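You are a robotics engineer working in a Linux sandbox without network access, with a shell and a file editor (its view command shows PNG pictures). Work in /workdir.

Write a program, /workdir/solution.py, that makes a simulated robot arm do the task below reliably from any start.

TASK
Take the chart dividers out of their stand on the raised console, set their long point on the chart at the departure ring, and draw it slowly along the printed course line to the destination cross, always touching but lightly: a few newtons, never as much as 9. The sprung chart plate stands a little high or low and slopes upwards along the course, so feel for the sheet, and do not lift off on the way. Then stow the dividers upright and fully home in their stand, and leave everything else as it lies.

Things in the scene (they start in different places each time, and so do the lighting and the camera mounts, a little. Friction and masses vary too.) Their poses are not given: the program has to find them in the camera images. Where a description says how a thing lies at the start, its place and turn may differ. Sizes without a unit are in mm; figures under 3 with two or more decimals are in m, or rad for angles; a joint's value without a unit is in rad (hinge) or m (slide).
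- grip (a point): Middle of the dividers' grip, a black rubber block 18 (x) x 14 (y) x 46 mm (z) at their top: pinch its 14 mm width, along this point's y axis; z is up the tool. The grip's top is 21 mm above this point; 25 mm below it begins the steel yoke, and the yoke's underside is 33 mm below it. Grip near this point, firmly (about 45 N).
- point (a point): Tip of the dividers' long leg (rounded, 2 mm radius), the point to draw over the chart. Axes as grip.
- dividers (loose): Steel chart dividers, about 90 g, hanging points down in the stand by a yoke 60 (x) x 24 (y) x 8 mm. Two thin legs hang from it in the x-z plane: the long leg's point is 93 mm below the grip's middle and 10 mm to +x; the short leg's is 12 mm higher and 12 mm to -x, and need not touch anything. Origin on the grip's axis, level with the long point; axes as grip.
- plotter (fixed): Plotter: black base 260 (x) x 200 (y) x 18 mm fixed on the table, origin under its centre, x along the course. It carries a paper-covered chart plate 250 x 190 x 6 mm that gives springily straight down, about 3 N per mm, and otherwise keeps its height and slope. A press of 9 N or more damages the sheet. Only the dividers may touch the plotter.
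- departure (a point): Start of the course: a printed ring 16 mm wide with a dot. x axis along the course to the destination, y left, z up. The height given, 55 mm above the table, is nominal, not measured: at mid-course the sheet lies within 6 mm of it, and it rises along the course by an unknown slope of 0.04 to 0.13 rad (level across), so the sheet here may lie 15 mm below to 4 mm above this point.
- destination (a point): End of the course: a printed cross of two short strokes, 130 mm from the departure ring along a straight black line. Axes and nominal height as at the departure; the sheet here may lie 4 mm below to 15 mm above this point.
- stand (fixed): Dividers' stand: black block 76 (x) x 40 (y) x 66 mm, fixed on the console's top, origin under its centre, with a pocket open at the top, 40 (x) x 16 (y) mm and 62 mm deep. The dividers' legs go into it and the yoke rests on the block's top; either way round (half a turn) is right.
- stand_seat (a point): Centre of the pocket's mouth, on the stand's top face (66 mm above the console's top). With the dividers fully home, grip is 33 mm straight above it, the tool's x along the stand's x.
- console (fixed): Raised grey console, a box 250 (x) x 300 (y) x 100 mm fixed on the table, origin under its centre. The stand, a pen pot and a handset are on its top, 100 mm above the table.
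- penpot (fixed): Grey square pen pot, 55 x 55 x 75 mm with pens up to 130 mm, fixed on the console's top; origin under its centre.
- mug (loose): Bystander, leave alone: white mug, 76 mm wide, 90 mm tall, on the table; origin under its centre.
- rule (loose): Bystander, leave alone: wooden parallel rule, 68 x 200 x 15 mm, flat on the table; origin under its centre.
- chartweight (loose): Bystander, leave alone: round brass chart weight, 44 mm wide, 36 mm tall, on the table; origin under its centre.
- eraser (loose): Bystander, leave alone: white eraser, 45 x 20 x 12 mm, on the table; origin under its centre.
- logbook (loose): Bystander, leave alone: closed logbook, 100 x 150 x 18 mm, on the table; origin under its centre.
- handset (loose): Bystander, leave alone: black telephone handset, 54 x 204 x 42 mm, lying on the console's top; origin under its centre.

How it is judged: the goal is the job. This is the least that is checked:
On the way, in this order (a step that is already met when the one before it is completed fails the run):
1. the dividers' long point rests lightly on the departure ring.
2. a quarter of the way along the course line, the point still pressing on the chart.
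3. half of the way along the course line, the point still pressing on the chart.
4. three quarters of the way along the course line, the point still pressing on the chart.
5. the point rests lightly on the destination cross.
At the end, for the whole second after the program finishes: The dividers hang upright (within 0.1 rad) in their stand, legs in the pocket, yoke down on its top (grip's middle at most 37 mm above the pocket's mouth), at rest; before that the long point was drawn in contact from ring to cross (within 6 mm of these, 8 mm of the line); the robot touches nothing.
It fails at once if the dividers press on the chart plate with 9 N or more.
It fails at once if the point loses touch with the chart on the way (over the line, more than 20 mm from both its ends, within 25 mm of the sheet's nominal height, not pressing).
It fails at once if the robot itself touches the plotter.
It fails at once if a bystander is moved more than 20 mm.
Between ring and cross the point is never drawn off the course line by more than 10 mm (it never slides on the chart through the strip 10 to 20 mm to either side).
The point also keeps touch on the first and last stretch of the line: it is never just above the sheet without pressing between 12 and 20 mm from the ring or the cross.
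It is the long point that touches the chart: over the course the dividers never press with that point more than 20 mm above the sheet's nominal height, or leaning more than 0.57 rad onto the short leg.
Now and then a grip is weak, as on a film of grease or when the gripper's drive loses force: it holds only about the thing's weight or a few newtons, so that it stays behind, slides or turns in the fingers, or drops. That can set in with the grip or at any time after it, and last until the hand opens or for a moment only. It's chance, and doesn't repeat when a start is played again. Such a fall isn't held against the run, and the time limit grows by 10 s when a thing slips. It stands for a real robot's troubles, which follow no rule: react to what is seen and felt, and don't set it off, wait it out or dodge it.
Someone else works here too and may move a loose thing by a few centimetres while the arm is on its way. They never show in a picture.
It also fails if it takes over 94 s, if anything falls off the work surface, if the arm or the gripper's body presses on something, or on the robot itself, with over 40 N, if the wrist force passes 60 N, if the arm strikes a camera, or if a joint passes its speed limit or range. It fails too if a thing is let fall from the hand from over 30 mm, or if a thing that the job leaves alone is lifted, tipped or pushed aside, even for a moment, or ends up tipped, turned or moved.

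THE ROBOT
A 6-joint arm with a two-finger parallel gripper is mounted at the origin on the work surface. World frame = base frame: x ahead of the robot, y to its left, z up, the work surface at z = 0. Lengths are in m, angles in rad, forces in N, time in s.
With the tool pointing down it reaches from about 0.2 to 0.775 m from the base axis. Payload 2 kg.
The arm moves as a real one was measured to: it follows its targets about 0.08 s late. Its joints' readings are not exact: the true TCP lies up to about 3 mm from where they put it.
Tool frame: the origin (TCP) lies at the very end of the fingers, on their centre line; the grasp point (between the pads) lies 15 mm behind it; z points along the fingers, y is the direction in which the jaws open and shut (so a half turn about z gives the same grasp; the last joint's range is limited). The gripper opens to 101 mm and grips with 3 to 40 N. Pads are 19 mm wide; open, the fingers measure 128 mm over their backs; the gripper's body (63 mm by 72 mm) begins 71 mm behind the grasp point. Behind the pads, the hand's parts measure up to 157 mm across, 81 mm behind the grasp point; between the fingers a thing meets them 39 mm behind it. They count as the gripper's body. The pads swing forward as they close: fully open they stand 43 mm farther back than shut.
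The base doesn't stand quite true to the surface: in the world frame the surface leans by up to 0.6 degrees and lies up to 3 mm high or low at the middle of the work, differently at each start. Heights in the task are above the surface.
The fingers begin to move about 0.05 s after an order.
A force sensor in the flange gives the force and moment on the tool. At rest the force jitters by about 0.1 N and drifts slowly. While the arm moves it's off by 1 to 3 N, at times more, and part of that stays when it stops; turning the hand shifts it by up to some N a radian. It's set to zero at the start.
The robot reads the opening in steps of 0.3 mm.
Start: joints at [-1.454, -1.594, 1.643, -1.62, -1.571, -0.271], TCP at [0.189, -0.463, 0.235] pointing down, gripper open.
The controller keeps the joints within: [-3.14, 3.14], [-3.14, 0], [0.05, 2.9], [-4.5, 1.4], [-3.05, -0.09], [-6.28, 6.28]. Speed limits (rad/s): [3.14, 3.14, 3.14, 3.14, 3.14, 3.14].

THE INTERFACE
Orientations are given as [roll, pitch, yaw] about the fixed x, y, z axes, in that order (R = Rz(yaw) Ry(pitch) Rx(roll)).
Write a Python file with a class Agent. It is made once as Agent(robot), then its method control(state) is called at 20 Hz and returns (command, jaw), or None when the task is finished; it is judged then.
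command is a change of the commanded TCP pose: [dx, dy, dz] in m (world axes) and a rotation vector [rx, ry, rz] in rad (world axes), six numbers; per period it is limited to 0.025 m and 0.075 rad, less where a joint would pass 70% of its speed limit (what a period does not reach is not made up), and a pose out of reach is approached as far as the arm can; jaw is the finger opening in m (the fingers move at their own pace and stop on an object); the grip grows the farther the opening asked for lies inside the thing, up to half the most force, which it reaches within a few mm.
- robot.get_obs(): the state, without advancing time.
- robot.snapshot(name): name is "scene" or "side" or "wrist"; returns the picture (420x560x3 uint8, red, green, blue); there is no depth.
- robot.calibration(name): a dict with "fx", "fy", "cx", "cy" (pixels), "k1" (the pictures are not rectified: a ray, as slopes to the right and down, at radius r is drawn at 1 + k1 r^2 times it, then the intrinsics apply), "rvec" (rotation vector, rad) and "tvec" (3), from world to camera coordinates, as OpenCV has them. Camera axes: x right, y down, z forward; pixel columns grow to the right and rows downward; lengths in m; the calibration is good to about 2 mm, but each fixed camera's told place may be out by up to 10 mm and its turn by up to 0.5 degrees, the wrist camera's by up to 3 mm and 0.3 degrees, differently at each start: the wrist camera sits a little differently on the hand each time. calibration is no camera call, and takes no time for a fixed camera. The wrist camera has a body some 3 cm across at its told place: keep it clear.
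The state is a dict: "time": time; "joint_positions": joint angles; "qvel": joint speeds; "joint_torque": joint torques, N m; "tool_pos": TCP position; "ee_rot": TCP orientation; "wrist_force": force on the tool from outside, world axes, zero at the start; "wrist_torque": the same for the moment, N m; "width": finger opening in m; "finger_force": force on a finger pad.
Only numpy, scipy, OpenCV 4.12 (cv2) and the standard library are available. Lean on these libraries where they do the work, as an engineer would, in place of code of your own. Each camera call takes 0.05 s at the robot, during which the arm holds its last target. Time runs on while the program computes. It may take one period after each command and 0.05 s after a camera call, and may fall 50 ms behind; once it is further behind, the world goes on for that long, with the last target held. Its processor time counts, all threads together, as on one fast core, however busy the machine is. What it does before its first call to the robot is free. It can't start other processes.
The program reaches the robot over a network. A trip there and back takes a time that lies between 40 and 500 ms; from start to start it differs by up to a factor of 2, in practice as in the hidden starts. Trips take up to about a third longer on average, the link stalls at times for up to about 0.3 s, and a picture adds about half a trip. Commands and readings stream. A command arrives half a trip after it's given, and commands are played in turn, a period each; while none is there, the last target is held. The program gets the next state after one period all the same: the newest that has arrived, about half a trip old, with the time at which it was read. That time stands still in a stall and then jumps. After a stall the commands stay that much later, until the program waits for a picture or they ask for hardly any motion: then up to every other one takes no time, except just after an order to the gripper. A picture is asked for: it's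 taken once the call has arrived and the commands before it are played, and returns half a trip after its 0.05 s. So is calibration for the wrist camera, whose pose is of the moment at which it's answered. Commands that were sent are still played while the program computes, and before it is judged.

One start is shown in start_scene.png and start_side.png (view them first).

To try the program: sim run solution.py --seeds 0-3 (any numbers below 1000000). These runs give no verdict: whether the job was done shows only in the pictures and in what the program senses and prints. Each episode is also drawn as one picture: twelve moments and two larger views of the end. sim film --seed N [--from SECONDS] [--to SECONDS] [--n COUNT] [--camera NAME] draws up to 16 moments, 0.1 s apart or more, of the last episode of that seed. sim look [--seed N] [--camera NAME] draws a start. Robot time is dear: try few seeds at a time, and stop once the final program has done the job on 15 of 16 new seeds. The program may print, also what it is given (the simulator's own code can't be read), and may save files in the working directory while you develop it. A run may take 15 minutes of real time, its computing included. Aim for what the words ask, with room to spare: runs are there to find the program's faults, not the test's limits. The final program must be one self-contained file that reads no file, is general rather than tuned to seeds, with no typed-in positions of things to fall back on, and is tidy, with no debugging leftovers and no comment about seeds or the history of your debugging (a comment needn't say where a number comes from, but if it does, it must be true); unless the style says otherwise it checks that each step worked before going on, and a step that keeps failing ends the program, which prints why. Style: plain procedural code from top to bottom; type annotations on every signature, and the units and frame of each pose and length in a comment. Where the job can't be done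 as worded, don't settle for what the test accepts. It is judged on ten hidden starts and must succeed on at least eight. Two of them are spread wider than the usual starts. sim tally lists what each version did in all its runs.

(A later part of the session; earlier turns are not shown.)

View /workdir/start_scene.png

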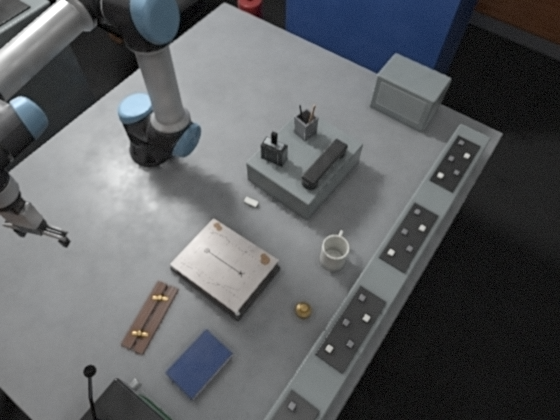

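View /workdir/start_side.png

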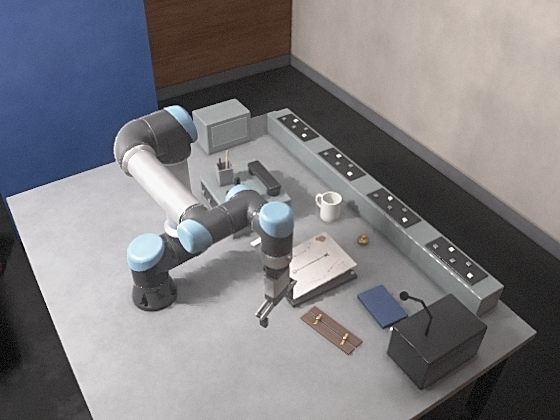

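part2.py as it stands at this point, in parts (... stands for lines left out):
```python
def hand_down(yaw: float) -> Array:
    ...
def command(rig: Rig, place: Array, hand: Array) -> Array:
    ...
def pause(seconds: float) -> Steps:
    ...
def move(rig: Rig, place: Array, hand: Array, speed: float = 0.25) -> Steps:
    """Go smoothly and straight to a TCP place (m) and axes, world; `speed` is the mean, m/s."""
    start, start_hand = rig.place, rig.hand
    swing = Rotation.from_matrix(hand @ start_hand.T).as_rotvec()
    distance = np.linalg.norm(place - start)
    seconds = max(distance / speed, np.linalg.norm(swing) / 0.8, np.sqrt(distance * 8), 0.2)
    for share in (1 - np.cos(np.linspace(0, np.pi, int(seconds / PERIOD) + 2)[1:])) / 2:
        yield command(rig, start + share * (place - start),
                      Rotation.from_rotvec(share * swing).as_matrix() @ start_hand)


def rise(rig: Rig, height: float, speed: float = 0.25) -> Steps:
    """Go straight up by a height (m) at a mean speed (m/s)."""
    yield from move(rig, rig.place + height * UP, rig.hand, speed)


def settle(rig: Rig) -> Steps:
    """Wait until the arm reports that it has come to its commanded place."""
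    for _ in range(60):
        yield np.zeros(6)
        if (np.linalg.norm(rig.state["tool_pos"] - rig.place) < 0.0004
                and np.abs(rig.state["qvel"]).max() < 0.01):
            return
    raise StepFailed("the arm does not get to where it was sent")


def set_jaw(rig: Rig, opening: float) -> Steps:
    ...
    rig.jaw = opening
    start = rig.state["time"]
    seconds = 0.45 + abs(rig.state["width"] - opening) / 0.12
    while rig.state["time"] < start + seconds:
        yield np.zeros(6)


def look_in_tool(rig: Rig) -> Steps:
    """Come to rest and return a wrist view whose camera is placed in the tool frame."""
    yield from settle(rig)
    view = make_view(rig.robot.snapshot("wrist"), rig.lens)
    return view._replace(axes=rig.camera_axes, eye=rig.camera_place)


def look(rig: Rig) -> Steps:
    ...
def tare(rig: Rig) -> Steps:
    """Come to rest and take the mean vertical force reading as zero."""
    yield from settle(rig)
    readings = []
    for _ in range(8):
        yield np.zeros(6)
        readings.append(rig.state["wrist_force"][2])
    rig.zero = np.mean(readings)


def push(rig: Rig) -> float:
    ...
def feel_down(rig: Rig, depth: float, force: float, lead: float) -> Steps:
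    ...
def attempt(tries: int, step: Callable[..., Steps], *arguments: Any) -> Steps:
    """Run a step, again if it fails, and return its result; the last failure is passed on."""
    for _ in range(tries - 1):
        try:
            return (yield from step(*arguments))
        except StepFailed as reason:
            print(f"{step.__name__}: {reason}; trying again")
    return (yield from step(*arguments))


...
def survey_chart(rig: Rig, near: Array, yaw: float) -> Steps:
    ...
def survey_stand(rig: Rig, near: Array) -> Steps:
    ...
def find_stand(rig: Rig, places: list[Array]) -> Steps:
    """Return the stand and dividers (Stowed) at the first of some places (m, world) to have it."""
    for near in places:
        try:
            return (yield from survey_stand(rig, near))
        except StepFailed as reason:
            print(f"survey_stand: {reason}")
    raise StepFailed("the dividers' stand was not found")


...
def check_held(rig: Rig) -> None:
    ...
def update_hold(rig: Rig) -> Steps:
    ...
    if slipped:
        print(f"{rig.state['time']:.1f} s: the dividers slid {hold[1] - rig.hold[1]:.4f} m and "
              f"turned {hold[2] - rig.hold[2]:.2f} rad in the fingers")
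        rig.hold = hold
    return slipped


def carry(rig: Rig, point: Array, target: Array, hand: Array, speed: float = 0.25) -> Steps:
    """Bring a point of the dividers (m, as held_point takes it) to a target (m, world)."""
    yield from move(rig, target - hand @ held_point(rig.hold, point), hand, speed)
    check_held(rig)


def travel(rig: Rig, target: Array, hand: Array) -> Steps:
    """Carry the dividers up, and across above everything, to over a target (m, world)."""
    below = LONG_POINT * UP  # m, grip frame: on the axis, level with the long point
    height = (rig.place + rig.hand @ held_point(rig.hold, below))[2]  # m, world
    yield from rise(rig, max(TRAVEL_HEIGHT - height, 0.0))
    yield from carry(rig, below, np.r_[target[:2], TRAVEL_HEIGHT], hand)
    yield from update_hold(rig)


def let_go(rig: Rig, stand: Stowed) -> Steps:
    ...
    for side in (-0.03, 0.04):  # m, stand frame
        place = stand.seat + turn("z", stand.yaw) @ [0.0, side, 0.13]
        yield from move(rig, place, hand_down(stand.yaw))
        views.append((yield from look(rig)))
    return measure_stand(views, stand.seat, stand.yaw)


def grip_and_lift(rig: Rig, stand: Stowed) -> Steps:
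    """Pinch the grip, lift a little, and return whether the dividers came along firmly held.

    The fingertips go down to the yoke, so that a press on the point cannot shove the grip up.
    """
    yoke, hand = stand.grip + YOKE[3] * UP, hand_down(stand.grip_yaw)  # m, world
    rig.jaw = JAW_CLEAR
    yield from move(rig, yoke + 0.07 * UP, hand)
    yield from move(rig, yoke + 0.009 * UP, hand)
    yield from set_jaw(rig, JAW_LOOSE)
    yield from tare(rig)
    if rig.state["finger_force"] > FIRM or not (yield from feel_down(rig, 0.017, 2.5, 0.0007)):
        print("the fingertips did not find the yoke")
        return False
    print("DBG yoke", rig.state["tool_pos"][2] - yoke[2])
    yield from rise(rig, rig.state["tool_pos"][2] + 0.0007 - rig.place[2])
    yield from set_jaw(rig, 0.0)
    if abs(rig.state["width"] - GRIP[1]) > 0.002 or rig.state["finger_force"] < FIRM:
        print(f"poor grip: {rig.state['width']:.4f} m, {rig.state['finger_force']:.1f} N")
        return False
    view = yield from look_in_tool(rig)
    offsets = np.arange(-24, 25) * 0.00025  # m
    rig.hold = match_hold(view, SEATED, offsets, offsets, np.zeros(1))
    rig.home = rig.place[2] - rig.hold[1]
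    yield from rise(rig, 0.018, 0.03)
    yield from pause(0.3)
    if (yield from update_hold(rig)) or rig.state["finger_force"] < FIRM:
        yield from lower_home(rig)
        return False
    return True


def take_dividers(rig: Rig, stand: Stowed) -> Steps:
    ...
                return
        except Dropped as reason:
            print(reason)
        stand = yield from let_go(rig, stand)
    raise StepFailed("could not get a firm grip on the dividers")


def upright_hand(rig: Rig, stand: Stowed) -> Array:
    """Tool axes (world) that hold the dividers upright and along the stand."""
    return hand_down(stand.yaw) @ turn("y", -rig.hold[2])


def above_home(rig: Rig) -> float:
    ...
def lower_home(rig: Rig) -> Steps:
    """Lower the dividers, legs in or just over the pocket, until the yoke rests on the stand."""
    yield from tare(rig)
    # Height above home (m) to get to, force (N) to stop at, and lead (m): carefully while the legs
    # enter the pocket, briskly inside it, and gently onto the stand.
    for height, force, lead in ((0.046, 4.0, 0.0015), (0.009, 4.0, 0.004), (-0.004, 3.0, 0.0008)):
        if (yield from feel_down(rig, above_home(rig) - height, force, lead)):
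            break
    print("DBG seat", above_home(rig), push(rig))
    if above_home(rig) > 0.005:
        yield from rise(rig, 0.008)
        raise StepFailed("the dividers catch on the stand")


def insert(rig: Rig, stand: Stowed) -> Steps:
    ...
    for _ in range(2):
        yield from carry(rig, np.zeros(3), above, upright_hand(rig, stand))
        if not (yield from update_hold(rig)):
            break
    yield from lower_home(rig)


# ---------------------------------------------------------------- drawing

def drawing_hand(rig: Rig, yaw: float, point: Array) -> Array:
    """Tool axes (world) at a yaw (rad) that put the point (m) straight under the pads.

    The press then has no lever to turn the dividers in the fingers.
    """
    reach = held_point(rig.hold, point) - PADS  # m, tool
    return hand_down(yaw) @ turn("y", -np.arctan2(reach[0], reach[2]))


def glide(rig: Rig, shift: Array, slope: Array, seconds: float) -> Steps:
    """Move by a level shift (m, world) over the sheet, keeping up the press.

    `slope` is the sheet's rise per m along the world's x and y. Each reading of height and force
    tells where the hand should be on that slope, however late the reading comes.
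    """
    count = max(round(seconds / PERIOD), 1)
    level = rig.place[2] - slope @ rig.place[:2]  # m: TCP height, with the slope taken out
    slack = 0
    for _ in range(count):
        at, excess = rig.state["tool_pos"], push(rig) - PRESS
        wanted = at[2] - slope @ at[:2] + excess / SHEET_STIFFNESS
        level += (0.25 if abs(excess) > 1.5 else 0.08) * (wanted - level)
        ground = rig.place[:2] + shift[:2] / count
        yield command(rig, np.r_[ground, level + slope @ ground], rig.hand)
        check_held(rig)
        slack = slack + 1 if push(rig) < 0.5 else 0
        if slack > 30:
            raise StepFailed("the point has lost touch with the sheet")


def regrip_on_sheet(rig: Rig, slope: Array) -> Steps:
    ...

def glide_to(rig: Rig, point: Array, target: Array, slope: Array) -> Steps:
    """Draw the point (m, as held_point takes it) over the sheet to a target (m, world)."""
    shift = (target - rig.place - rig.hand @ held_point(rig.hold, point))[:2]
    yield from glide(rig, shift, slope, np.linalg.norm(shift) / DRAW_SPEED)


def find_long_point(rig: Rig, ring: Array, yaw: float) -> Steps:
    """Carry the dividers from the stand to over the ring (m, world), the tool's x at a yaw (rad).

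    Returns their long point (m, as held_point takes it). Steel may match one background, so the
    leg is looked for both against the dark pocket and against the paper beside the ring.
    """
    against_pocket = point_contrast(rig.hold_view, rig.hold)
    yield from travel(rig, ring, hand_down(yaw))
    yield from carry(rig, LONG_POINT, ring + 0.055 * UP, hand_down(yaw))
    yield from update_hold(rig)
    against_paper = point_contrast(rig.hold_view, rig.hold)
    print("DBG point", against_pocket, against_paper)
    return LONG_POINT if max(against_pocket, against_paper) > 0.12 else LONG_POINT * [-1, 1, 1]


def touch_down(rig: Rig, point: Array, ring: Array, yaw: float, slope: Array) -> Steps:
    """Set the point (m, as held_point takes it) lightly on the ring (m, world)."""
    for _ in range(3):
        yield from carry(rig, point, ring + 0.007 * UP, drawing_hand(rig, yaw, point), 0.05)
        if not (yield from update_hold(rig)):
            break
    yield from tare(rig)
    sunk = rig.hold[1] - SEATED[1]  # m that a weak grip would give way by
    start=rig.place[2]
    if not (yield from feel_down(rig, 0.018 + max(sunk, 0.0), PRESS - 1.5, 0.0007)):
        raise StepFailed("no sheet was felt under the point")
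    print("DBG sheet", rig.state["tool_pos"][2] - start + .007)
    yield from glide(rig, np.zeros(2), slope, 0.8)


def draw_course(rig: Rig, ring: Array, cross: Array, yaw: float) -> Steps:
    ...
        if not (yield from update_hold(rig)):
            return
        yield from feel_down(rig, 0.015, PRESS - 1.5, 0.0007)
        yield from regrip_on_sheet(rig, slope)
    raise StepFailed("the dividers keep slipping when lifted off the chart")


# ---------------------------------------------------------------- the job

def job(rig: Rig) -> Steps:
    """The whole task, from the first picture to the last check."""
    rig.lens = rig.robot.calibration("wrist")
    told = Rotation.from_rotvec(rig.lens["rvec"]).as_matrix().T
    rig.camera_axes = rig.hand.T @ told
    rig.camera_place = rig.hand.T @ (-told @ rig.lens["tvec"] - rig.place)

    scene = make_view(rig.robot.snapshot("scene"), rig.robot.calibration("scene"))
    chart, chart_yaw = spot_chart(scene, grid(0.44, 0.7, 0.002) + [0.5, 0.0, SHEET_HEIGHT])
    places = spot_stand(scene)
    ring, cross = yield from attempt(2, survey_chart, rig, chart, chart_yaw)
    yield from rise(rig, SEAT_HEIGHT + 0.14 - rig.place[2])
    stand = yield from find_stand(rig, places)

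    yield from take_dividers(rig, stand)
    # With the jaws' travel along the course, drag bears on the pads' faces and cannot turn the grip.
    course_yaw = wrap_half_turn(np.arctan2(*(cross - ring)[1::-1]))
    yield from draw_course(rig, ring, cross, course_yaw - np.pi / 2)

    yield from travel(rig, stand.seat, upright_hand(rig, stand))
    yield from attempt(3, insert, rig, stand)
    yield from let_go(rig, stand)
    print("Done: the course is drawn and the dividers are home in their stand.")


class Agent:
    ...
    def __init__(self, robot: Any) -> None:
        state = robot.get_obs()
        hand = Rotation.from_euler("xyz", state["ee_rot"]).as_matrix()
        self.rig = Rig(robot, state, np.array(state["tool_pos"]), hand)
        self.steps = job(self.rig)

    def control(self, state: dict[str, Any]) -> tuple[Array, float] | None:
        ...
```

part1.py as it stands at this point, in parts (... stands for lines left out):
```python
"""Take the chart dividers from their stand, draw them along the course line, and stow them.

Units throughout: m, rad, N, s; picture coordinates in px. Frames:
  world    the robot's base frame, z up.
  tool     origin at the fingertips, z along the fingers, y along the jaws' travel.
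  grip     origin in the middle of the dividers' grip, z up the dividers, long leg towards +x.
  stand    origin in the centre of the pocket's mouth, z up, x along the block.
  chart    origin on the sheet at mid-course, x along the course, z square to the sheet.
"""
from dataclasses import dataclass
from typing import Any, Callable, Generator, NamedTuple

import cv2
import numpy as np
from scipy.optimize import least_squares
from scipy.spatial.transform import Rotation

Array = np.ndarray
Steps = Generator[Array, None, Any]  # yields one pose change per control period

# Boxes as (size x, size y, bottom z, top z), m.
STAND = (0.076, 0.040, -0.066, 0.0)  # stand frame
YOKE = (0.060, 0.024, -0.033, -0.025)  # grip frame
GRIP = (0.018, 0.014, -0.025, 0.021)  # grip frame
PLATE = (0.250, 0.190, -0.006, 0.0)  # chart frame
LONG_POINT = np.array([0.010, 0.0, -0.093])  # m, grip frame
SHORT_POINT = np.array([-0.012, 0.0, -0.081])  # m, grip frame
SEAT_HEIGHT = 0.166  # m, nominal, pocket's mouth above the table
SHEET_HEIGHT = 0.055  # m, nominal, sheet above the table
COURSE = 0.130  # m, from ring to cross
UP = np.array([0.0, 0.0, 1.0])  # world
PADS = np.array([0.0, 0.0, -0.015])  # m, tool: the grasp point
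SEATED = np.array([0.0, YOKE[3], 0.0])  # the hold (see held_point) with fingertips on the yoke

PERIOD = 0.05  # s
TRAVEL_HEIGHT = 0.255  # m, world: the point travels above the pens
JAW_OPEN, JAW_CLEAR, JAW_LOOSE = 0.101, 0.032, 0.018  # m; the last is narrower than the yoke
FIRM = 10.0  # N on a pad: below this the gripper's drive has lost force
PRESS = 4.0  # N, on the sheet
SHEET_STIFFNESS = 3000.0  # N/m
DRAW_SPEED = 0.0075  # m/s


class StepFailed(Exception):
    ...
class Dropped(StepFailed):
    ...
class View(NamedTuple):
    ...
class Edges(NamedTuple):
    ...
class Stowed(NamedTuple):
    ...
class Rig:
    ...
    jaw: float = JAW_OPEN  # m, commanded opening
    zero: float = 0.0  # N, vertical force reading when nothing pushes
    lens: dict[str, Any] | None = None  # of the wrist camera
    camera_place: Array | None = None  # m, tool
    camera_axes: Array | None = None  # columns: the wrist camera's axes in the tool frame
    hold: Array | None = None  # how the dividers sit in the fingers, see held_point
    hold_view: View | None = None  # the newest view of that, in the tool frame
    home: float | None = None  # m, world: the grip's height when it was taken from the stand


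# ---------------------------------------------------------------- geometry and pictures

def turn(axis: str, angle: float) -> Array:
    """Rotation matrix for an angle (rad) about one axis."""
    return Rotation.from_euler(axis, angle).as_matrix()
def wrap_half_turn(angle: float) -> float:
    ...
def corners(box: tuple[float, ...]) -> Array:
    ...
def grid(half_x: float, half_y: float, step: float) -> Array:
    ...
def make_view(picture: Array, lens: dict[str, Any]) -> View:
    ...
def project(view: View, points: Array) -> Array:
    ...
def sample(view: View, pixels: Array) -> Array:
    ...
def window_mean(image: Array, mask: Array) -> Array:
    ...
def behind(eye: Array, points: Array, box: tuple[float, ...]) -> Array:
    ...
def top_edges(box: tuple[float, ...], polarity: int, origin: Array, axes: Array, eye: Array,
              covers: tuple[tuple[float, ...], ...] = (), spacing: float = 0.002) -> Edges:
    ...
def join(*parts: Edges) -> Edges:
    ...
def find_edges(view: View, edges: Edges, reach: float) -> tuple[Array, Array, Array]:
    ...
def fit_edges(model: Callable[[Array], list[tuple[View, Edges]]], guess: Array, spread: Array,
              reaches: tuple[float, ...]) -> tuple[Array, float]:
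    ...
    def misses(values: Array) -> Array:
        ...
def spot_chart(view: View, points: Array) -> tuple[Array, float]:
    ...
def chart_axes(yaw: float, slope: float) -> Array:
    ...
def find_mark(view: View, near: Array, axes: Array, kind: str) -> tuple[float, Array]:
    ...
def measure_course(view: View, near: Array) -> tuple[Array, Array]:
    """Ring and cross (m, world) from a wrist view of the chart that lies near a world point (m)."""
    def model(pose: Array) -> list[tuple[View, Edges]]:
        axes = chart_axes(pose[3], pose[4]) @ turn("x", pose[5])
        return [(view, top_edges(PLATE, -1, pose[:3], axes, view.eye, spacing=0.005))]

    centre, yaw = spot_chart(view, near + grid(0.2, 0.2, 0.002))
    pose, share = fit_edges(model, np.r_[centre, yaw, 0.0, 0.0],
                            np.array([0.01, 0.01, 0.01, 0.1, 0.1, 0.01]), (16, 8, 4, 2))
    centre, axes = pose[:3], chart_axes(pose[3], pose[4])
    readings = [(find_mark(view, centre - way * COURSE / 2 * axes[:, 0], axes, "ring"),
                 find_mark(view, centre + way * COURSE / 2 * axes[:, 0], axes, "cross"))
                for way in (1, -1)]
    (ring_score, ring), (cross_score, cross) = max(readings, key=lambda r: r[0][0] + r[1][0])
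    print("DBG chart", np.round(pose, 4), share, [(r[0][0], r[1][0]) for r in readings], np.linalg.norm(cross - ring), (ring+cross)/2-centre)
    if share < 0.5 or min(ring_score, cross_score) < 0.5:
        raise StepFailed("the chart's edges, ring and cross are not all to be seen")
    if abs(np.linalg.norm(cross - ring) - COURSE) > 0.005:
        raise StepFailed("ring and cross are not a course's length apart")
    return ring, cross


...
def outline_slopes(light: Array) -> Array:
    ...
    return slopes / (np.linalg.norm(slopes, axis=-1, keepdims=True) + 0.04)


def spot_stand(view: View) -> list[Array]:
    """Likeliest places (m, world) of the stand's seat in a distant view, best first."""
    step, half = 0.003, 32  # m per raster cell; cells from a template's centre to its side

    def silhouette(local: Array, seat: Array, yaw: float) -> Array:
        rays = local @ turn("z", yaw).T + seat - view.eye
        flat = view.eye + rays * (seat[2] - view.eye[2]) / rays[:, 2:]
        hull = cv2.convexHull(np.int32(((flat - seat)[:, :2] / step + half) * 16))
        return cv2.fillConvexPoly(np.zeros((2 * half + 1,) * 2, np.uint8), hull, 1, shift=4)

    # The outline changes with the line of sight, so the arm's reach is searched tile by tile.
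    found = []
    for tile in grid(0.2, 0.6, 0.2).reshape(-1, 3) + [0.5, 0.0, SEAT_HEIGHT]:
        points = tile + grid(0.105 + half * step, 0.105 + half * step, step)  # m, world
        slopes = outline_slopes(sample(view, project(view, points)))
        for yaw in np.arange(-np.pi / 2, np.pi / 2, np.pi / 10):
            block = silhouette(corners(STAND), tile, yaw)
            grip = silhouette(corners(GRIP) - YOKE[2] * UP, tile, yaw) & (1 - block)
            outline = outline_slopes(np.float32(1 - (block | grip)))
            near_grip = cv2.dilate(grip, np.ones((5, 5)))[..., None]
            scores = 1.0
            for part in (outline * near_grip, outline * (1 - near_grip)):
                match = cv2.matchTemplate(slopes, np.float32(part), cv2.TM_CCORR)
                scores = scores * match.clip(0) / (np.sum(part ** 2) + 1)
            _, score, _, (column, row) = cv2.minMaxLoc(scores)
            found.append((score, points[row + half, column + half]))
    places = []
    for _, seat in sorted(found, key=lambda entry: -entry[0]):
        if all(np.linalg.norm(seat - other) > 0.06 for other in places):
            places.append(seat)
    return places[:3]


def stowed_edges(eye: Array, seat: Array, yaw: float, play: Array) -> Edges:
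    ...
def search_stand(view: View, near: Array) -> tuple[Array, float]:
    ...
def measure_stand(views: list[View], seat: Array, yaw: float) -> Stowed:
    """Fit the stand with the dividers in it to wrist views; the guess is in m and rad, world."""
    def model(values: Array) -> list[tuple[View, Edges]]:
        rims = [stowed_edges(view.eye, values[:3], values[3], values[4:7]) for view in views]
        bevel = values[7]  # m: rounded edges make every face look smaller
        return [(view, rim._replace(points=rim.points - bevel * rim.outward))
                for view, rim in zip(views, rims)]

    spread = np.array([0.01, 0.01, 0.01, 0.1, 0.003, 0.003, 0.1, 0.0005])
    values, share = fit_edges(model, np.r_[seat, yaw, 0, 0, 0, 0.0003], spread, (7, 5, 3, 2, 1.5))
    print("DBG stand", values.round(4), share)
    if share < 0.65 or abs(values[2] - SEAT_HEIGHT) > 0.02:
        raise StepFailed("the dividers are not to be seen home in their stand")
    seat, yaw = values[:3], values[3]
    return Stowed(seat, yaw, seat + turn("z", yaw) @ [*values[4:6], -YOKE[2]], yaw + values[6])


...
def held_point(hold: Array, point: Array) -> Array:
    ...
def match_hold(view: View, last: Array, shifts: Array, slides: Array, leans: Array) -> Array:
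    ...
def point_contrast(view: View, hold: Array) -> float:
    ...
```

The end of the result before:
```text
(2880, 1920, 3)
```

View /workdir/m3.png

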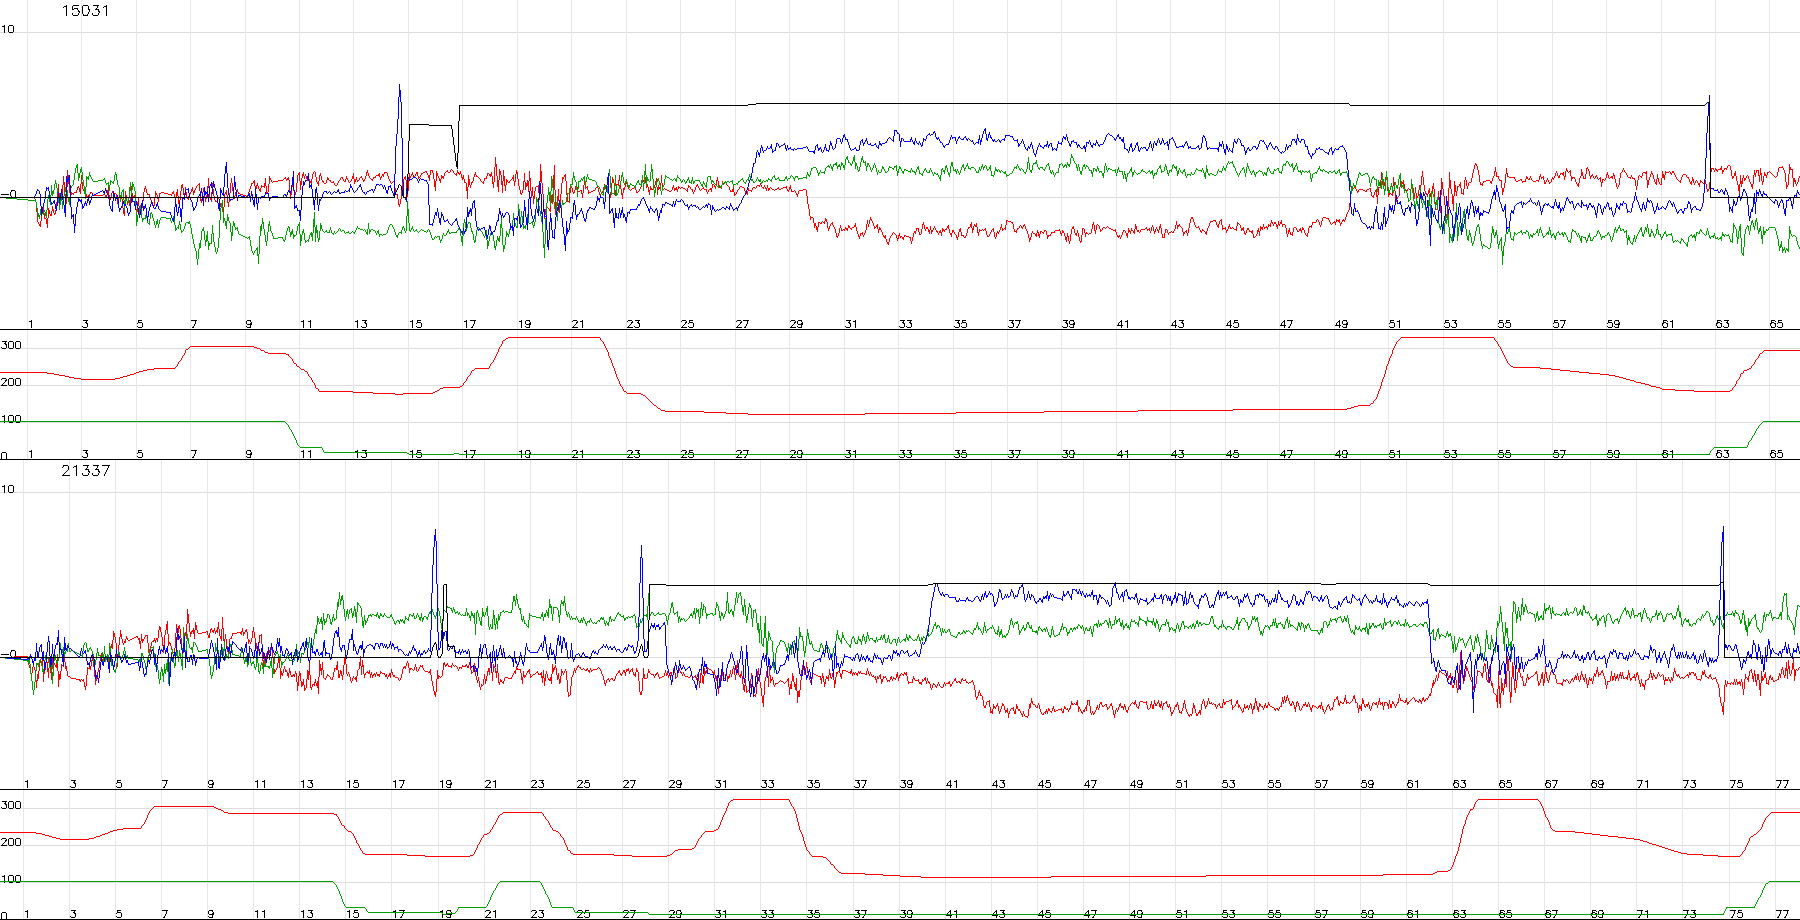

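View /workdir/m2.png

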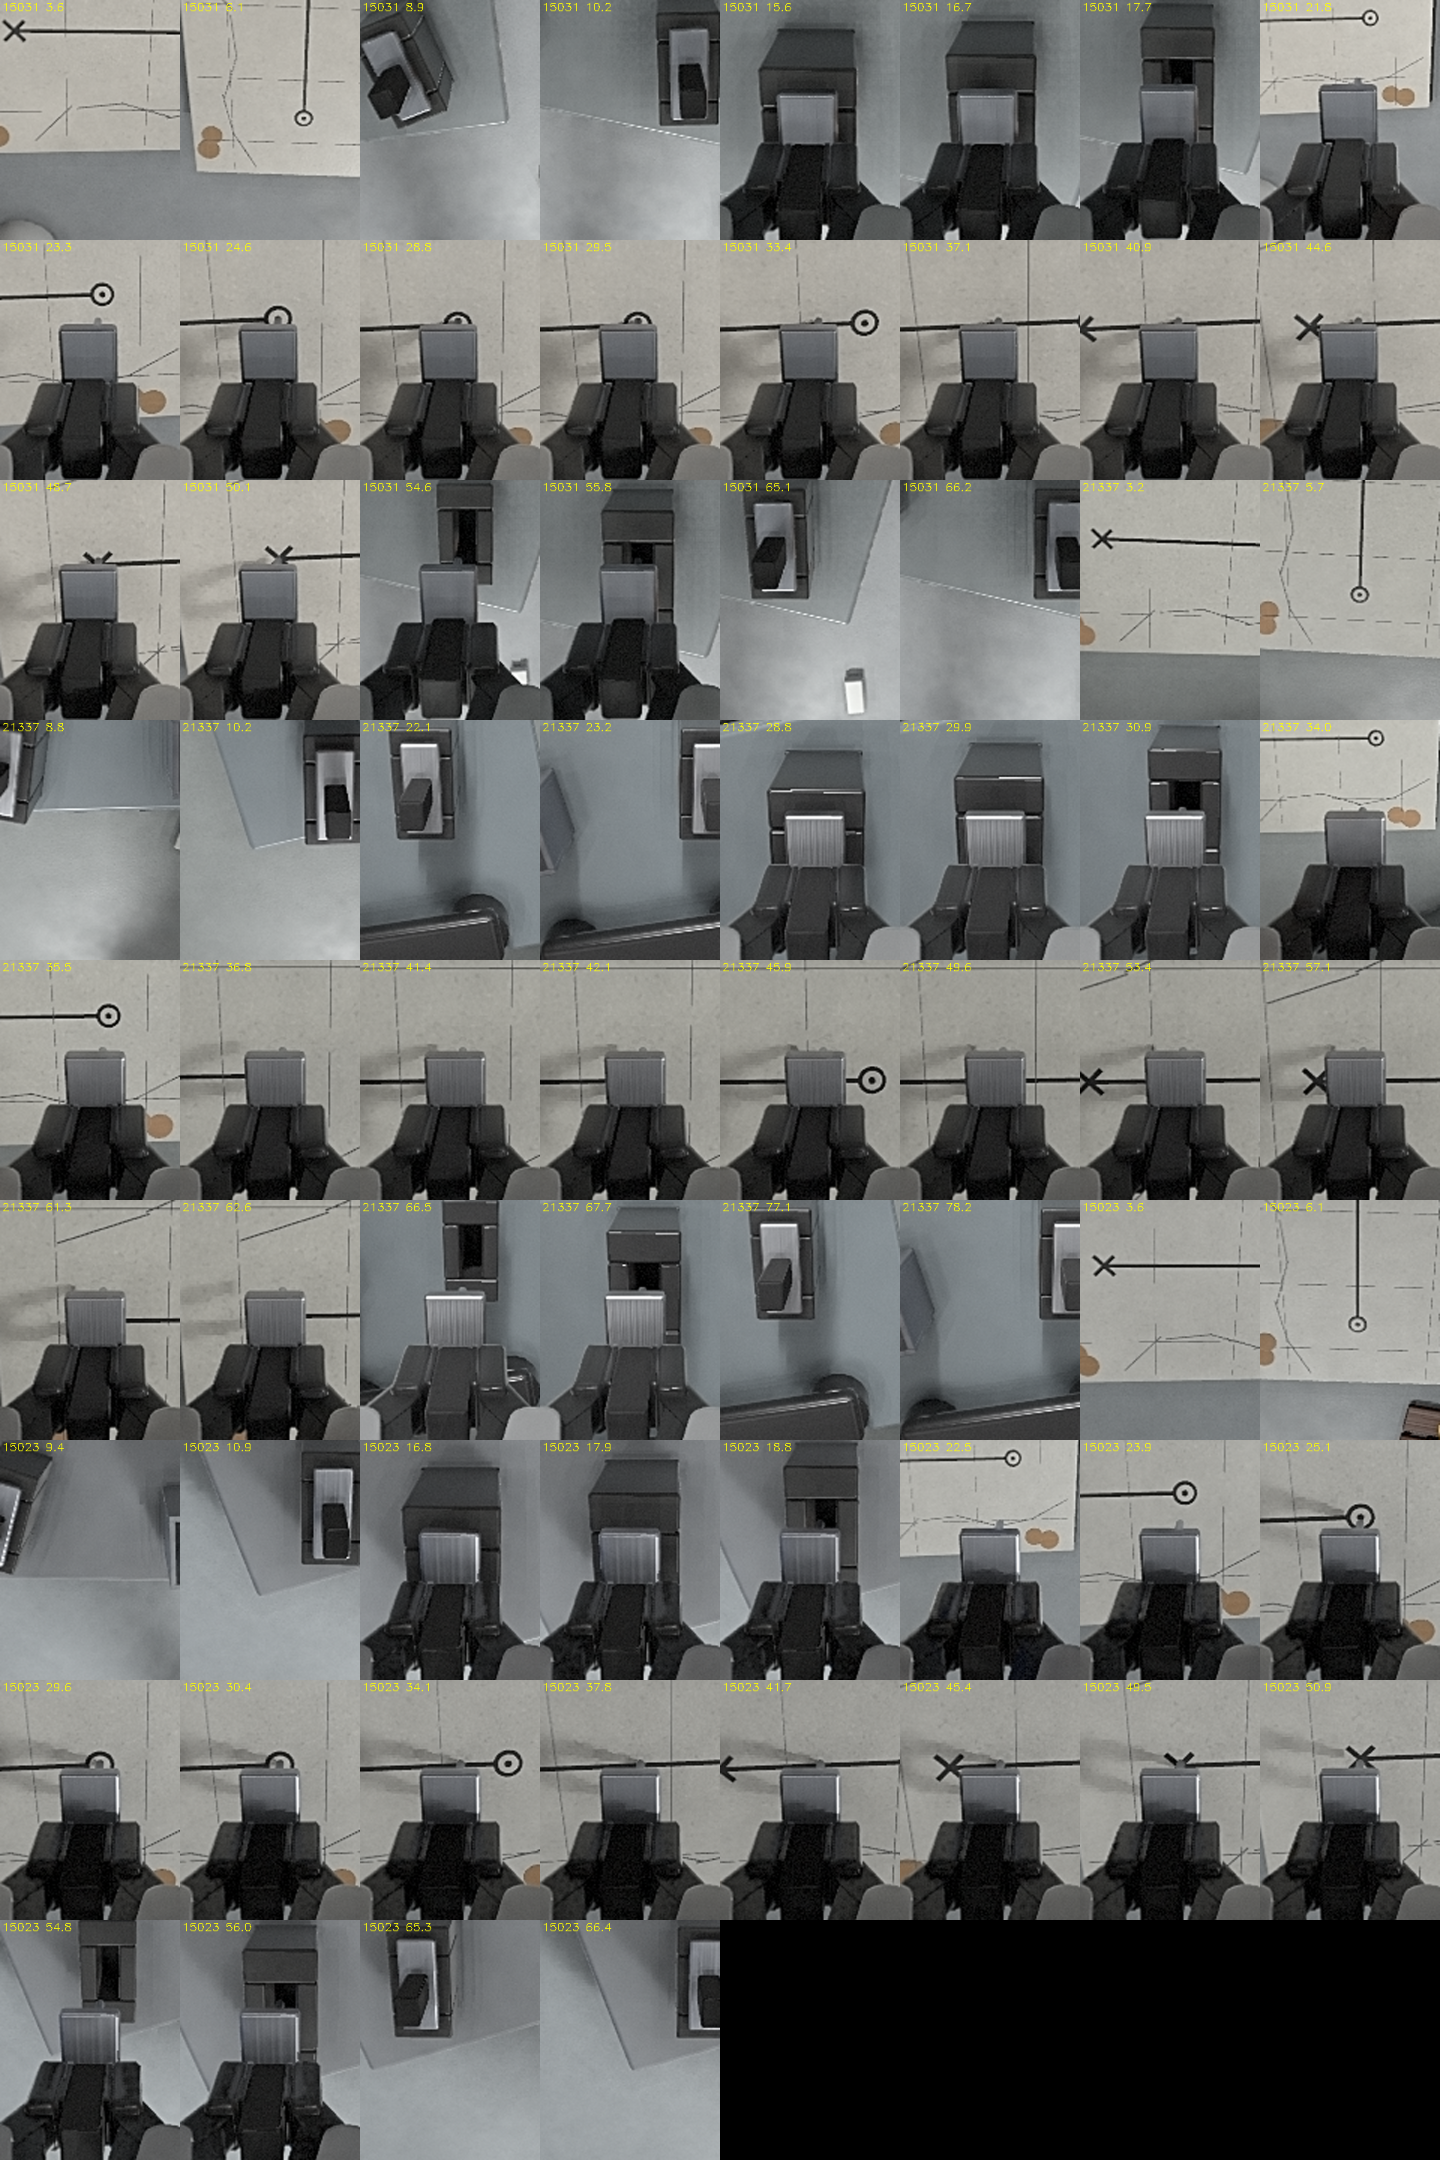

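```bash
cd /workdir; cat > k.py <<'E'
import numpy as np,pickle,glob
def fk(q):
    T=np.eye(4)
    for t,a,d,al in zip(q,[0,-.425,-.3922,0,0,0],[.1625,0,0,.1333,.0997,.0996],[np.pi/2,0,0,np.pi/2,-np.pi/2,0]):
        c,s,ca,sa=np.cos(t),np.sin(t),np.cos(al),np.sin(al)
        T=T@np.array([[c,-s*ca,s*sa,a*c],[s,c*ca,-c*sa,a*s],[0,sa,ca,d],[0,0,0,1]])
    return T
T=fk([-1.454304,-1.5939,1.6434,-1.6203,-1.5708,-.2713]);print(T[:3,3]); L=T[2,3]-.235;print(L)
for z in(.12,.18,.245,.29,.31,.33):
  print(z,[round(np.hypot(np.sqrt(.425**2+.3922**2+2*.425*.3922*np.cos(e)-(z+L+.0996-.1625)**2)+.0997,.1333),3) for e in(.05,.35,.5)])
for f in glob.glob('d/r_*'):
  Lg=pickle.load(open(f,'rb'))[0];q=np.array([l[0]['joint_positions'] for l in Lg]);print(f,q[:,2].min().round(2),q[:,2].max().round(2),max(np.hypot(*l[0]['tool_pos'][:2]) for l in Lg).round(3))
E
python3 k.py
```

```text
[-0.1883723   0.46284441  0.46838097]
0.2333809702558884
0.12 [np.float64(0.873), np.float64(0.861), np.float64(0.847)]
0.18 [np.float64(0.848), np.float64(0.835), np.float64(0.821)]
0.245 [np.float64(0.814), np.float64(0.8), np.float64(0.785)]
0.29 [np.float64(0.786), np.float64(0.771), np.float64(0.756)]
0.31 [np.float64(0.772), np.float64(0.757), np.float64(0.741)]
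0.33 [np.float64(0.757), np.float64(0.742), np.float64(0.726)]
d/r_15023.pkl 0.84 1.7 0.665
d/r_15031.pkl 0.8 1.77 0.677
d/r_15025.pkl 0.78 1.89 0.669
d/r_8706.pkl 1.03 2.07 0.626
d/r_8705.pkl 1.37 1.98 0.548
d/r_8701.pkl 1.15 1.99 0.603
d/r_15021.pkl 1.09 1.94 0.604
d/r_8704.pkl 0.74 1.97 0.704
d/r_21337.pkl 1.15 1.99 0.595
d/r_5871.pkl 0.97 1.87 0.622
d/r_5872.pkl 1.14 2.01 0.592
d/r_21338.pkl 1.14 1.98 0.62
```

```bash
cd /workdir; python3 - <<'E'
import re
s=open('part1.py').read()+open('part2.py').read()
def sub(a,b):
    global s
    assert a in s,a
    s=s.replace(a,b)
def between(a,b,new):
    global s
    i=s.index(a);j=s.index(b,i); s=s[:i]+new+s[j:]
s=''.join(l for l in s.splitlines(True) if 'DBG' not in l and 'start=rig.place' not in l)
sub('''  chart    origin on the sheet at mid-course, x along the course, z square to the sheet.
''','''  chart    origin on the sheet at mid-course, x along the course, z square to the sheet.

Each step is a generator that yields one pose change per control period; job() runs them in order.
''')
sub("from dataclasses import dataclass\n","from dataclasses import dataclass, field\nfrom operator import itemgetter\n")
sub("SHORT_POINT = np.array([-0.012, 0.0, -0.081])  # m, grip frame\n","")
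sub("key=lambda entry: -entry[0]","key=itemgetter(0), reverse=True")
between("    readings = [(find_mark","    if share < 0.5","""    readings = []
    for half in (COURSE / 2 * axes[:, 0], -COURSE / 2 * axes[:, 0]):  # m, world
        ring_score, ring = find_mark(view, centre - half, axes, "ring")
        cross_score, cross = find_mark(view, centre + half, axes, "cross")
        readings.append((min(ring_score, cross_score), ring, cross))
    score, ring, cross = max(readings, key=itemgetter(0))
""")
sub("min(ring_score, cross_score) < 0.5","score < 0.55")
sub("""    def model(pose: Array) -> list[tuple[View, Edges]]:
""","""    def model(pose: Array) -> list[tuple[View, Edges]]:
        # Pose: centre (m, world), then yaw, slope and cross slope (rad).
""")
sub("""    def model(values: Array) -> list[tuple[View, Edges]]:
""","""    def model(values: Array) -> list[tuple[View, Edges]]:
        # Values: seat (m, world), yaw (rad), play (see stowed_edges), bevel.
""")
sub("""    def silhouette(local: Array, seat: Array, yaw: float) -> Array:
""","""    def silhouette(local: Array, seat: Array, yaw: float) -> Array:
        # Corners in m, stand frame; seat in m and yaw in rad, world.
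""")
sub("    home: float | None = None  # m, world: the grip's height when it was taken from the stand\n",
"""    seated: float | None = None  # m, tool: the hold's z with the fingertips on the yoke
    home: float | None = None  # m, world: the grip's height when it was taken from the stand
    presses: list[float] = field(default_factory=list)  # N, read while drawing
""")
sub("    rig.home = rig.place[2] - rig.hold[1]\n","    rig.seated, rig.home = rig.hold[1], rig.place[2] - rig.hold[1]\n")
sub("JAW_OPEN, JAW_CLEAR, JAW_LOOSE = 0.101, 0.032, 0.018","JAW_OPEN, JAW_CLEAR, JAW_LOOSE = 0.101, 0.032, 0.019")
sub('''    start, start_hand = rig.place, rig.hand
''','''    reach = 0.73 + 0.7 * (0.33 - place[2])  # m from the base axis: it shrinks with height
    place = np.r_[place[:2] * min(1.0, reach / np.linalg.norm(place[:2])), place[2]]
    start, start_hand = rig.place, rig.hand
''')
between('def settle','def look_in_tool','''def reported_hand(state: dict[str, Any]) -> Array:
    """Tool axes (world) as a state reports them."""
    return Rotation.from_euler("xyz", state["ee_rot"]).as_matrix()


def arrive(rig: Rig) -> Steps:
    """Wait for the arm to report rest at its commanded pose; False if it does not."""
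    for _ in range(50):
        yield np.zeros(6)
        if (np.linalg.norm(rig.state["tool_pos"] - rig.place) < 0.0005
                and np.abs(reported_hand(rig.state) - rig.hand).max() < 0.005
                and np.abs(rig.state["qvel"]).max() < 0.01):
            return True
    return False


def settle(rig: Rig) -> Steps:
    """Come to rest at the commanded pose, making up motion that the controller has cut short."""
    if (yield from arrive(rig)):
        return
    place, hand = rig.place, rig.hand
    rig.place, rig.hand = np.array(rig.state["tool_pos"]), reported_hand(rig.state)
    yield from move(rig, place, hand, 0.1)
    if not (yield from arrive(rig)):
        raise StepFailed("the arm does not get to where it was sent")


def firm(rig: Rig) -> bool:
    """Whether the pads press as hard as a sound grip does."""
    return rig.state["finger_force"] > FIRM


def set_jaw(rig: Rig, opening: float) -> Steps:
    """Ask for an opening (m) and wait until the fingers are there or have closed on something."""
    closing, rig.jaw = opening < rig.state["width"], opening
    for _ in range(30):
        yield np.zeros(6)
        if abs(rig.state["width"] - opening) < 0.001 or (closing and firm(rig)):
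            return


''')
sub('''        except StepFailed as reason:
            print(f"{step.__name__}''','''        except Dropped:
            raise
        except StepFailed as reason:
            print(f"{step.__name__}''')
between('def grip_and_lift','def upright_hand','''def pinch(rig: Rig, stand: Stowed) -> Steps:
    """Pinch the grip of the stowed dividers and return whether the grip is sound.

    The fingertips go down to the yoke, so that a press on the point cannot shove the grip up.
    """
    yoke, hand = stand.grip + YOKE[3] * UP, hand_down(stand.grip_yaw)  # m, world
    rig.jaw = JAW_CLEAR
    yield from move(rig, yoke + 0.07 * UP, hand)
    yield from move(rig, yoke + 0.009 * UP, hand)
    yield from set_jaw(rig, JAW_LOOSE)
    yield from tare(rig)
    if firm(rig) or not (yield from feel_down(rig, 0.017, 2.5, 0.0007)):
        print("the fingertips did not find the yoke")
        return False
    yield from rise(rig, rig.state["tool_pos"][2] + 0.0007 - rig.place[2])
    yield from set_jaw(rig, 0.0)
    yield from pause(0.3)
    print(f"grip: {rig.state['width']:.4f} m wide, {rig.state['finger_force']:.1f} N on a pad")
    if abs(rig.state["width"] - GRIP[1]) > 0.002 or not firm(rig):
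        return False
    view = yield from look_in_tool(rig)
    offsets = np.arange(-24, 25) * 0.00025  # m, tool
    rig.hold = match_hold(view, SEATED, offsets, offsets, np.zeros(1))
    rig.seated, rig.home = rig.hold[1], rig.place[2] - rig.hold[1]
    return True


''')
between('# ---------------------------------------------------------------- drawing','def drawing_hand','''def lift_out(rig: Rig, stand: Stowed) -> Steps:
    """Lift the dividers just clear of the stand; if the grip fails, put them back and return False."""
    yield from rise(rig, 0.018, 0.03)
    if (yield from update_hold(rig)) or not firm(rig):
        yield from lower_home(rig)
        return False
    yield from rise(rig, 0.05, 0.08)
    if (yield from update_hold(rig)) or not firm(rig):
        yield from attempt(2, insert, rig, stand)
        return False
    return True


def take_dividers(rig: Rig, stand: Stowed) -> Steps:
    """Take the dividers out of the stand, gripping anew if the grip is weak."""
    for _ in range(4):
        try:
            if (yield from pinch(rig, stand)) and (yield from lift_out(rig, stand)):
                return
        except Dropped as reason:
            print(reason)
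        print(f"{rig.state['time']:.1f} s: letting go to grip anew")
        stand = yield from let_go(rig, stand)
    raise StepFailed("could not get a firm grip on the dividers")


def stow_dividers(rig: Rig, stand: Stowed) -> Steps:
    """Carry the dividers back, lower them home, let go, and see that they are home."""
    yield from travel(rig, stand.seat, upright_hand(rig, stand))
    try:
        yield from attempt(3, insert, rig, stand)
    except Dropped as reason:
        print(f"{reason}; looking whether they fell home")
    stowed = yield from let_go(rig, stand)
    off_centre = np.linalg.norm((stowed.grip - stowed.seat)[:2])  # m
    print(f"stowed {off_centre:.4f} m from the pocket's centre")


# ---------------------------------------------------------------- drawing

''')
sub("(0.009, 4.0, 0.004)","(0.009, 4.0, 0.003)")
between('def glide(','def find_long_point','''def point_in_world(rig: Rig, point: Array) -> Array:
    """Where (m, world) the commanded pose puts a point of the dividers (m, as held_point takes it)."""
    return rig.place + rig.hand @ held_point(rig.hold, point)


def glide(rig: Rig, shift: Array, slope: Array, seconds: float) -> Steps:
    """Move by a shift in x and y (m, world) over the sheet, keeping up the press.

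    `slope` is the sheet's rise per m along the world's x and y. Each reading of height and force
    tells where the hand should be on that slope, however late the reading comes. A move is broken
    off when the gripper loses force or the hand sinks, as it does when the dividers give way.
    """
    count = max(round(seconds / PERIOD), 1)
    start = level = rig.place[2] - slope @ rig.place[:2]  # m, world: TCP height less the slope
    was_firm, slack = firm(rig), 0
    for _ in range(count):
        at, excess = rig.state["tool_pos"], push(rig) - PRESS  # m, world; N
        wanted = at[2] - slope @ at[:2] + excess / SHEET_STIFFNESS
        level += (0.25 if abs(excess) > 1.5 else 0.08) * (wanted - level)
        ground = rig.place[:2] + shift / count  # m, world
        yield command(rig, np.r_[ground, level + slope @ ground], rig.hand)
        rig.presses.append(push(rig))
        check_held(rig)
        slack = slack + 1 if push(rig) < 0.5 else 0
        if slack > 15:
            raise StepFailed("the point has lost touch with the sheet")
        if shift.any() and ((was_firm and not firm(rig)) or level < start - 0.0015):
            return


def mend_grip(rig: Rig, point: Array, yaw: float, slope: Array) -> Steps:
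    """With the point on the sheet, look at the hold and mend a grip that is weak or has slipped.

    The point is in m, as held_point takes it; the yaw (rad, world) is that of the tool's x.
    """
    if (yield from update_hold(rig)):
        yield from carry(rig, point, point_in_world(rig, point), drawing_hand(rig, yaw, point))
    elif firm(rig):
        return
    # The jaws may only open while the sprung sheet holds the yoke up against the fingertips.
    if rig.hold[1] < rig.seated + 0.0025:
        print(f"{rig.state['time']:.1f} s: gripping anew on the sheet")
        for opening in (JAW_LOOSE, 0.0):
            rig.jaw = opening
            yield from glide(rig, np.zeros(2), slope, 0.7)
        yield from update_hold(rig)


def draw_to(rig: Rig, point: Array, target: Array, yaw: float, slope: Array) -> Steps:
    """Draw the point (m, as held_point takes it) over the sheet to a target (m, world)."""
    for _ in range(6):
        shift = (target - point_in_world(rig, point))[:2]  # m, world
        yield from glide(rig, shift, slope, np.linalg.norm(shift) / DRAW_SPEED)
        yield from mend_grip(rig, point, yaw, slope)
        if np.linalg.norm((target - point_in_world(rig, point))[:2]) < 0.001:
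            return
    raise StepFailed("the dividers keep giving way on the sheet")


''')
between('    sunk = rig.hold','# ---------------------------------------------------------------- the job','''    give = max(rig.hold[1] - rig.seated, 0.0)  # m that a weak grip would slide back by
    if not (yield from feel_down(rig, 0.018 + give, PRESS - 1.5, 0.0007)):
        raise StepFailed("no sheet was felt under the point")
    yield from glide(rig, np.zeros(2), slope, 0.6)


def lift_off(rig: Rig, point: Array, yaw: float, slope: Array) -> Steps:
    """Lift the point (m, as held_point takes it) off the sheet; grip anew if it stays behind."""
    for _ in range(3):
        yield from rise(rig, 0.010, 0.02)
        if not (yield from update_hold(rig)):
            return
        if not (yield from feel_down(rig, 0.015, PRESS - 1.5, 0.0007)):
            raise StepFailed("no sheet was felt under the point")
        yield from glide(rig, np.zeros(2), slope, 0.3)
        yield from mend_grip(rig, point, yaw, slope)
    raise StepFailed("the dividers keep slipping when lifted off the chart")


def draw_course(rig: Rig, ring: Array, cross: Array) -> Steps:
    """Draw the long point from ring to cross (m, world), rest on both, and lift it off."""
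    course = cross - ring  # m, world
    slope = course[:2] * course[2] / (course[:2] @ course[:2])
    # With the jaws' travel along the course, drag bears on the pads' faces and cannot turn the grip.
    yaw = wrap_half_turn(np.arctan2(course[1], course[0])) - np.pi / 2  # rad, world: the tool's x
    point = yield from find_long_point(rig, ring, yaw)
    yield from touch_down(rig, point, ring, yaw, slope)
    yield from draw_to(rig, point, ring, yaw, slope)
    yield from glide(rig, np.zeros(2), slope, 0.5)
    rig.presses.clear()
    for target in np.linspace(ring, cross, 6)[1:]:
        yield from draw_to(rig, point, target, yaw, slope)
    yield from glide(rig, np.zeros(2), slope, 0.7)
    print(f"course drawn with a press of {min(rig.presses):.1f} to {max(rig.presses):.1f} N")
    yield from lift_off(rig, point, yaw, slope)


''')
between("    # With the jaws' travel along the course, drag bears on the pads' faces and cannot turn the grip.\n    course_yaw",'    print("Done','''    yield from draw_course(rig, ring, cross)
    yield from stow_dividers(rig, stand)
''')
sub('''        hand = Rotation.from_euler("xyz", state["ee_rot"]).as_matrix()
        self.rig = Rig(robot, state, np.array(state["tool_pos"]), hand)
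''','''        self.rig = Rig(robot, state, np.array(state["tool_pos"]), reported_hand(state))
''')
sub("    height = (rig.place + rig.hand @ held_point(rig.hold, below))[2]  # m, world\n    yield from rise(rig, max(TRAVEL_HEIGHT - height, 0.0))","    yield from rise(rig, max(TRAVEL_HEIGHT - point_in_world(rig, below)[2], 0.0))")
i=s.index('def point_in_world');j=s.index('def glide(');blk=s[i:j];s=s[:i]+s[j:]
sub('def carry(',blk+'def carry(')
sub('''    chart, chart_yaw = spot_chart(scene, grid(0.44, 0.7, 0.002) + [0.5, 0.0, SHEET_HEIGHT])
    places = spot_stand(scene)
''','''    workspace = grid(0.44, 0.7, 0.002) + [0.5, 0.0, SHEET_HEIGHT]  # m, world: the arm's reach
    chart, chart_yaw = spot_chart(scene, workspace)  # m and rad, world
    places = spot_stand(scene)  # m, world
''')
open('solution.py','w').write(s)
E
awk 'length>100{print FILENAME": "FNR": "length}' solution.py
cat > weak.py <<'E'

_A0=Agent
class Agent(_A0):
    """Emulates a drive loss: from a trigger until the jaws are told to open, squeeze only lightly."""
    mode=MODE; t0=None; over=False; w=None
    def control(s,st):
        o=_A0.control(s,st)
        if o is None: return o
        if s.t0 is None and not s.over and len(s.rig.presses)>s.mode: s.t0=st['time']; s.w=st['width']; print('WEAK at',s.t0)
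        if s.t0 is not None:
            if o[1]>.015: s.t0=None; s.over=True
            else: return o[0],0.01385
        return o
E
cat solution.py logger.py > dev.py; (cat solution.py; sed s/MODE/120/ weak.py; cat logger.py) > devw.py
F='grep -v -e drawn, -e printed:'
sim run devw.py --seeds 13-14 | $F;  sim run dev.py --seeds 15-18 | $F
```

```text
solution.py: 365: 101
solution.py: 633: 103
solution.py: 725: 103
solution.py: 871: 101
seed 13: ran (70.03 s, 2.09 s of it while the program computed)
  peaks (forces smoothed over 0.04 s; joint_speed as a share of its limit): {'wrist_N': 7.15, 'joint_speed': 0.39}
    grip: 0.0133 m wide, 17.8 N on a pad
    WEAK at 35.8917
    36.3 s: gripping anew on the sheet
    course drawn with a press of 0.5 to 8.2 N
    stowed 0.0005 m from the pocket's centre
    Done: the course is drawn and the dividers are home in their stand.
    log 24709
seed 14: ran (88.92 s, 2.35 s of it while the program computed)
  peaks (forces smoothed over 0.04 s; joint_speed as a share of its limit): {'wrist_N': 5.72, 'joint_speed': 0.39}
    grip: 0.0136 m wide, 8.1 N on a pad
    16.3 s: letting go to grip anew
    grip: 0.0133 m wide, 17.8 N on a pad
    26.2 s: the dividers slid 0.0068 m and turned 0.01 rad in the fingers
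    28.9 s: letting go to grip anew
    grip: 0.0133 m wide, 17.8 N on a pad
    43.5 s: the dividers slid 0.0038 m and turned 0.00 rad in the fingers
    WEAK at 57.3417
    course drawn with a press of 2.7 to 4.2 N
    stowed 0.0023 m from the pocket's centre
    Done: the course is drawn and the dividers are home in their stand.
    log 24710
2 run
seed 15: ran (70.03 s, 1.96 s of it while the program computed)
  peaks (forces smoothed over 0.04 s; joint_speed as a share of its limit): {'wrist_N': 6.69, 'joint_speed': 0.47}
    grip: 0.0133 m wide, 17.7 N on a pad
    course drawn with a press of 2.8 to 4.8 N
    stowed 0.0014 m from the pocket's centre
    Done: the course is drawn and the dividers are home in their stand.
    log 28219
seed 16: ran (69.1 s, 1.72 s of it while the program computed)
  peaks (forces smoothed over 0.04 s; joint_speed as a share of its limit): {'wrist_N': 5.02, 'joint_speed': 0.39}
    grip: 0.0133 m wide, 17.7 N on a pad
    course drawn with a press of 2.9 to 4.4 N
    stowed 0.0012 m from the pocket's centre
    Done: the course is drawn and the dividers are home in their stand.
    log 28220
seed 17: ran (67.02 s, 1.96 s of it while the program computed)
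  peaks (forces smoothed over 0.04 s; joint_speed as a share of its limit): {'wrist_N': 5.24, 'joint_speed': 0.39}
    grip: 0.0133 m wide, 17.6 N on a pad
    course drawn with a press of 2.6 to 4.3 N
    stowed 0.0008 m from the pocket's centre
    Done: the course is drawn and the dividers are home in their stand.
    log 28221
seed 18: ran (68.7 s, 1.57 s of it while the program computed)
  peaks (forces smoothed over 0.04 s; joint_speed as a share of its limit): {'wrist_N': 6.57, 'joint_speed': 0.44}
    grip: 0.0133 m wide, 17.7 N on a pad
    course drawn with a press of 2.8 to 4.4 N
    stowed 0.0018 m from the pocket's centre
    Done: the course is drawn and the dividers are home in their stand.
    log 28222
4 run
```

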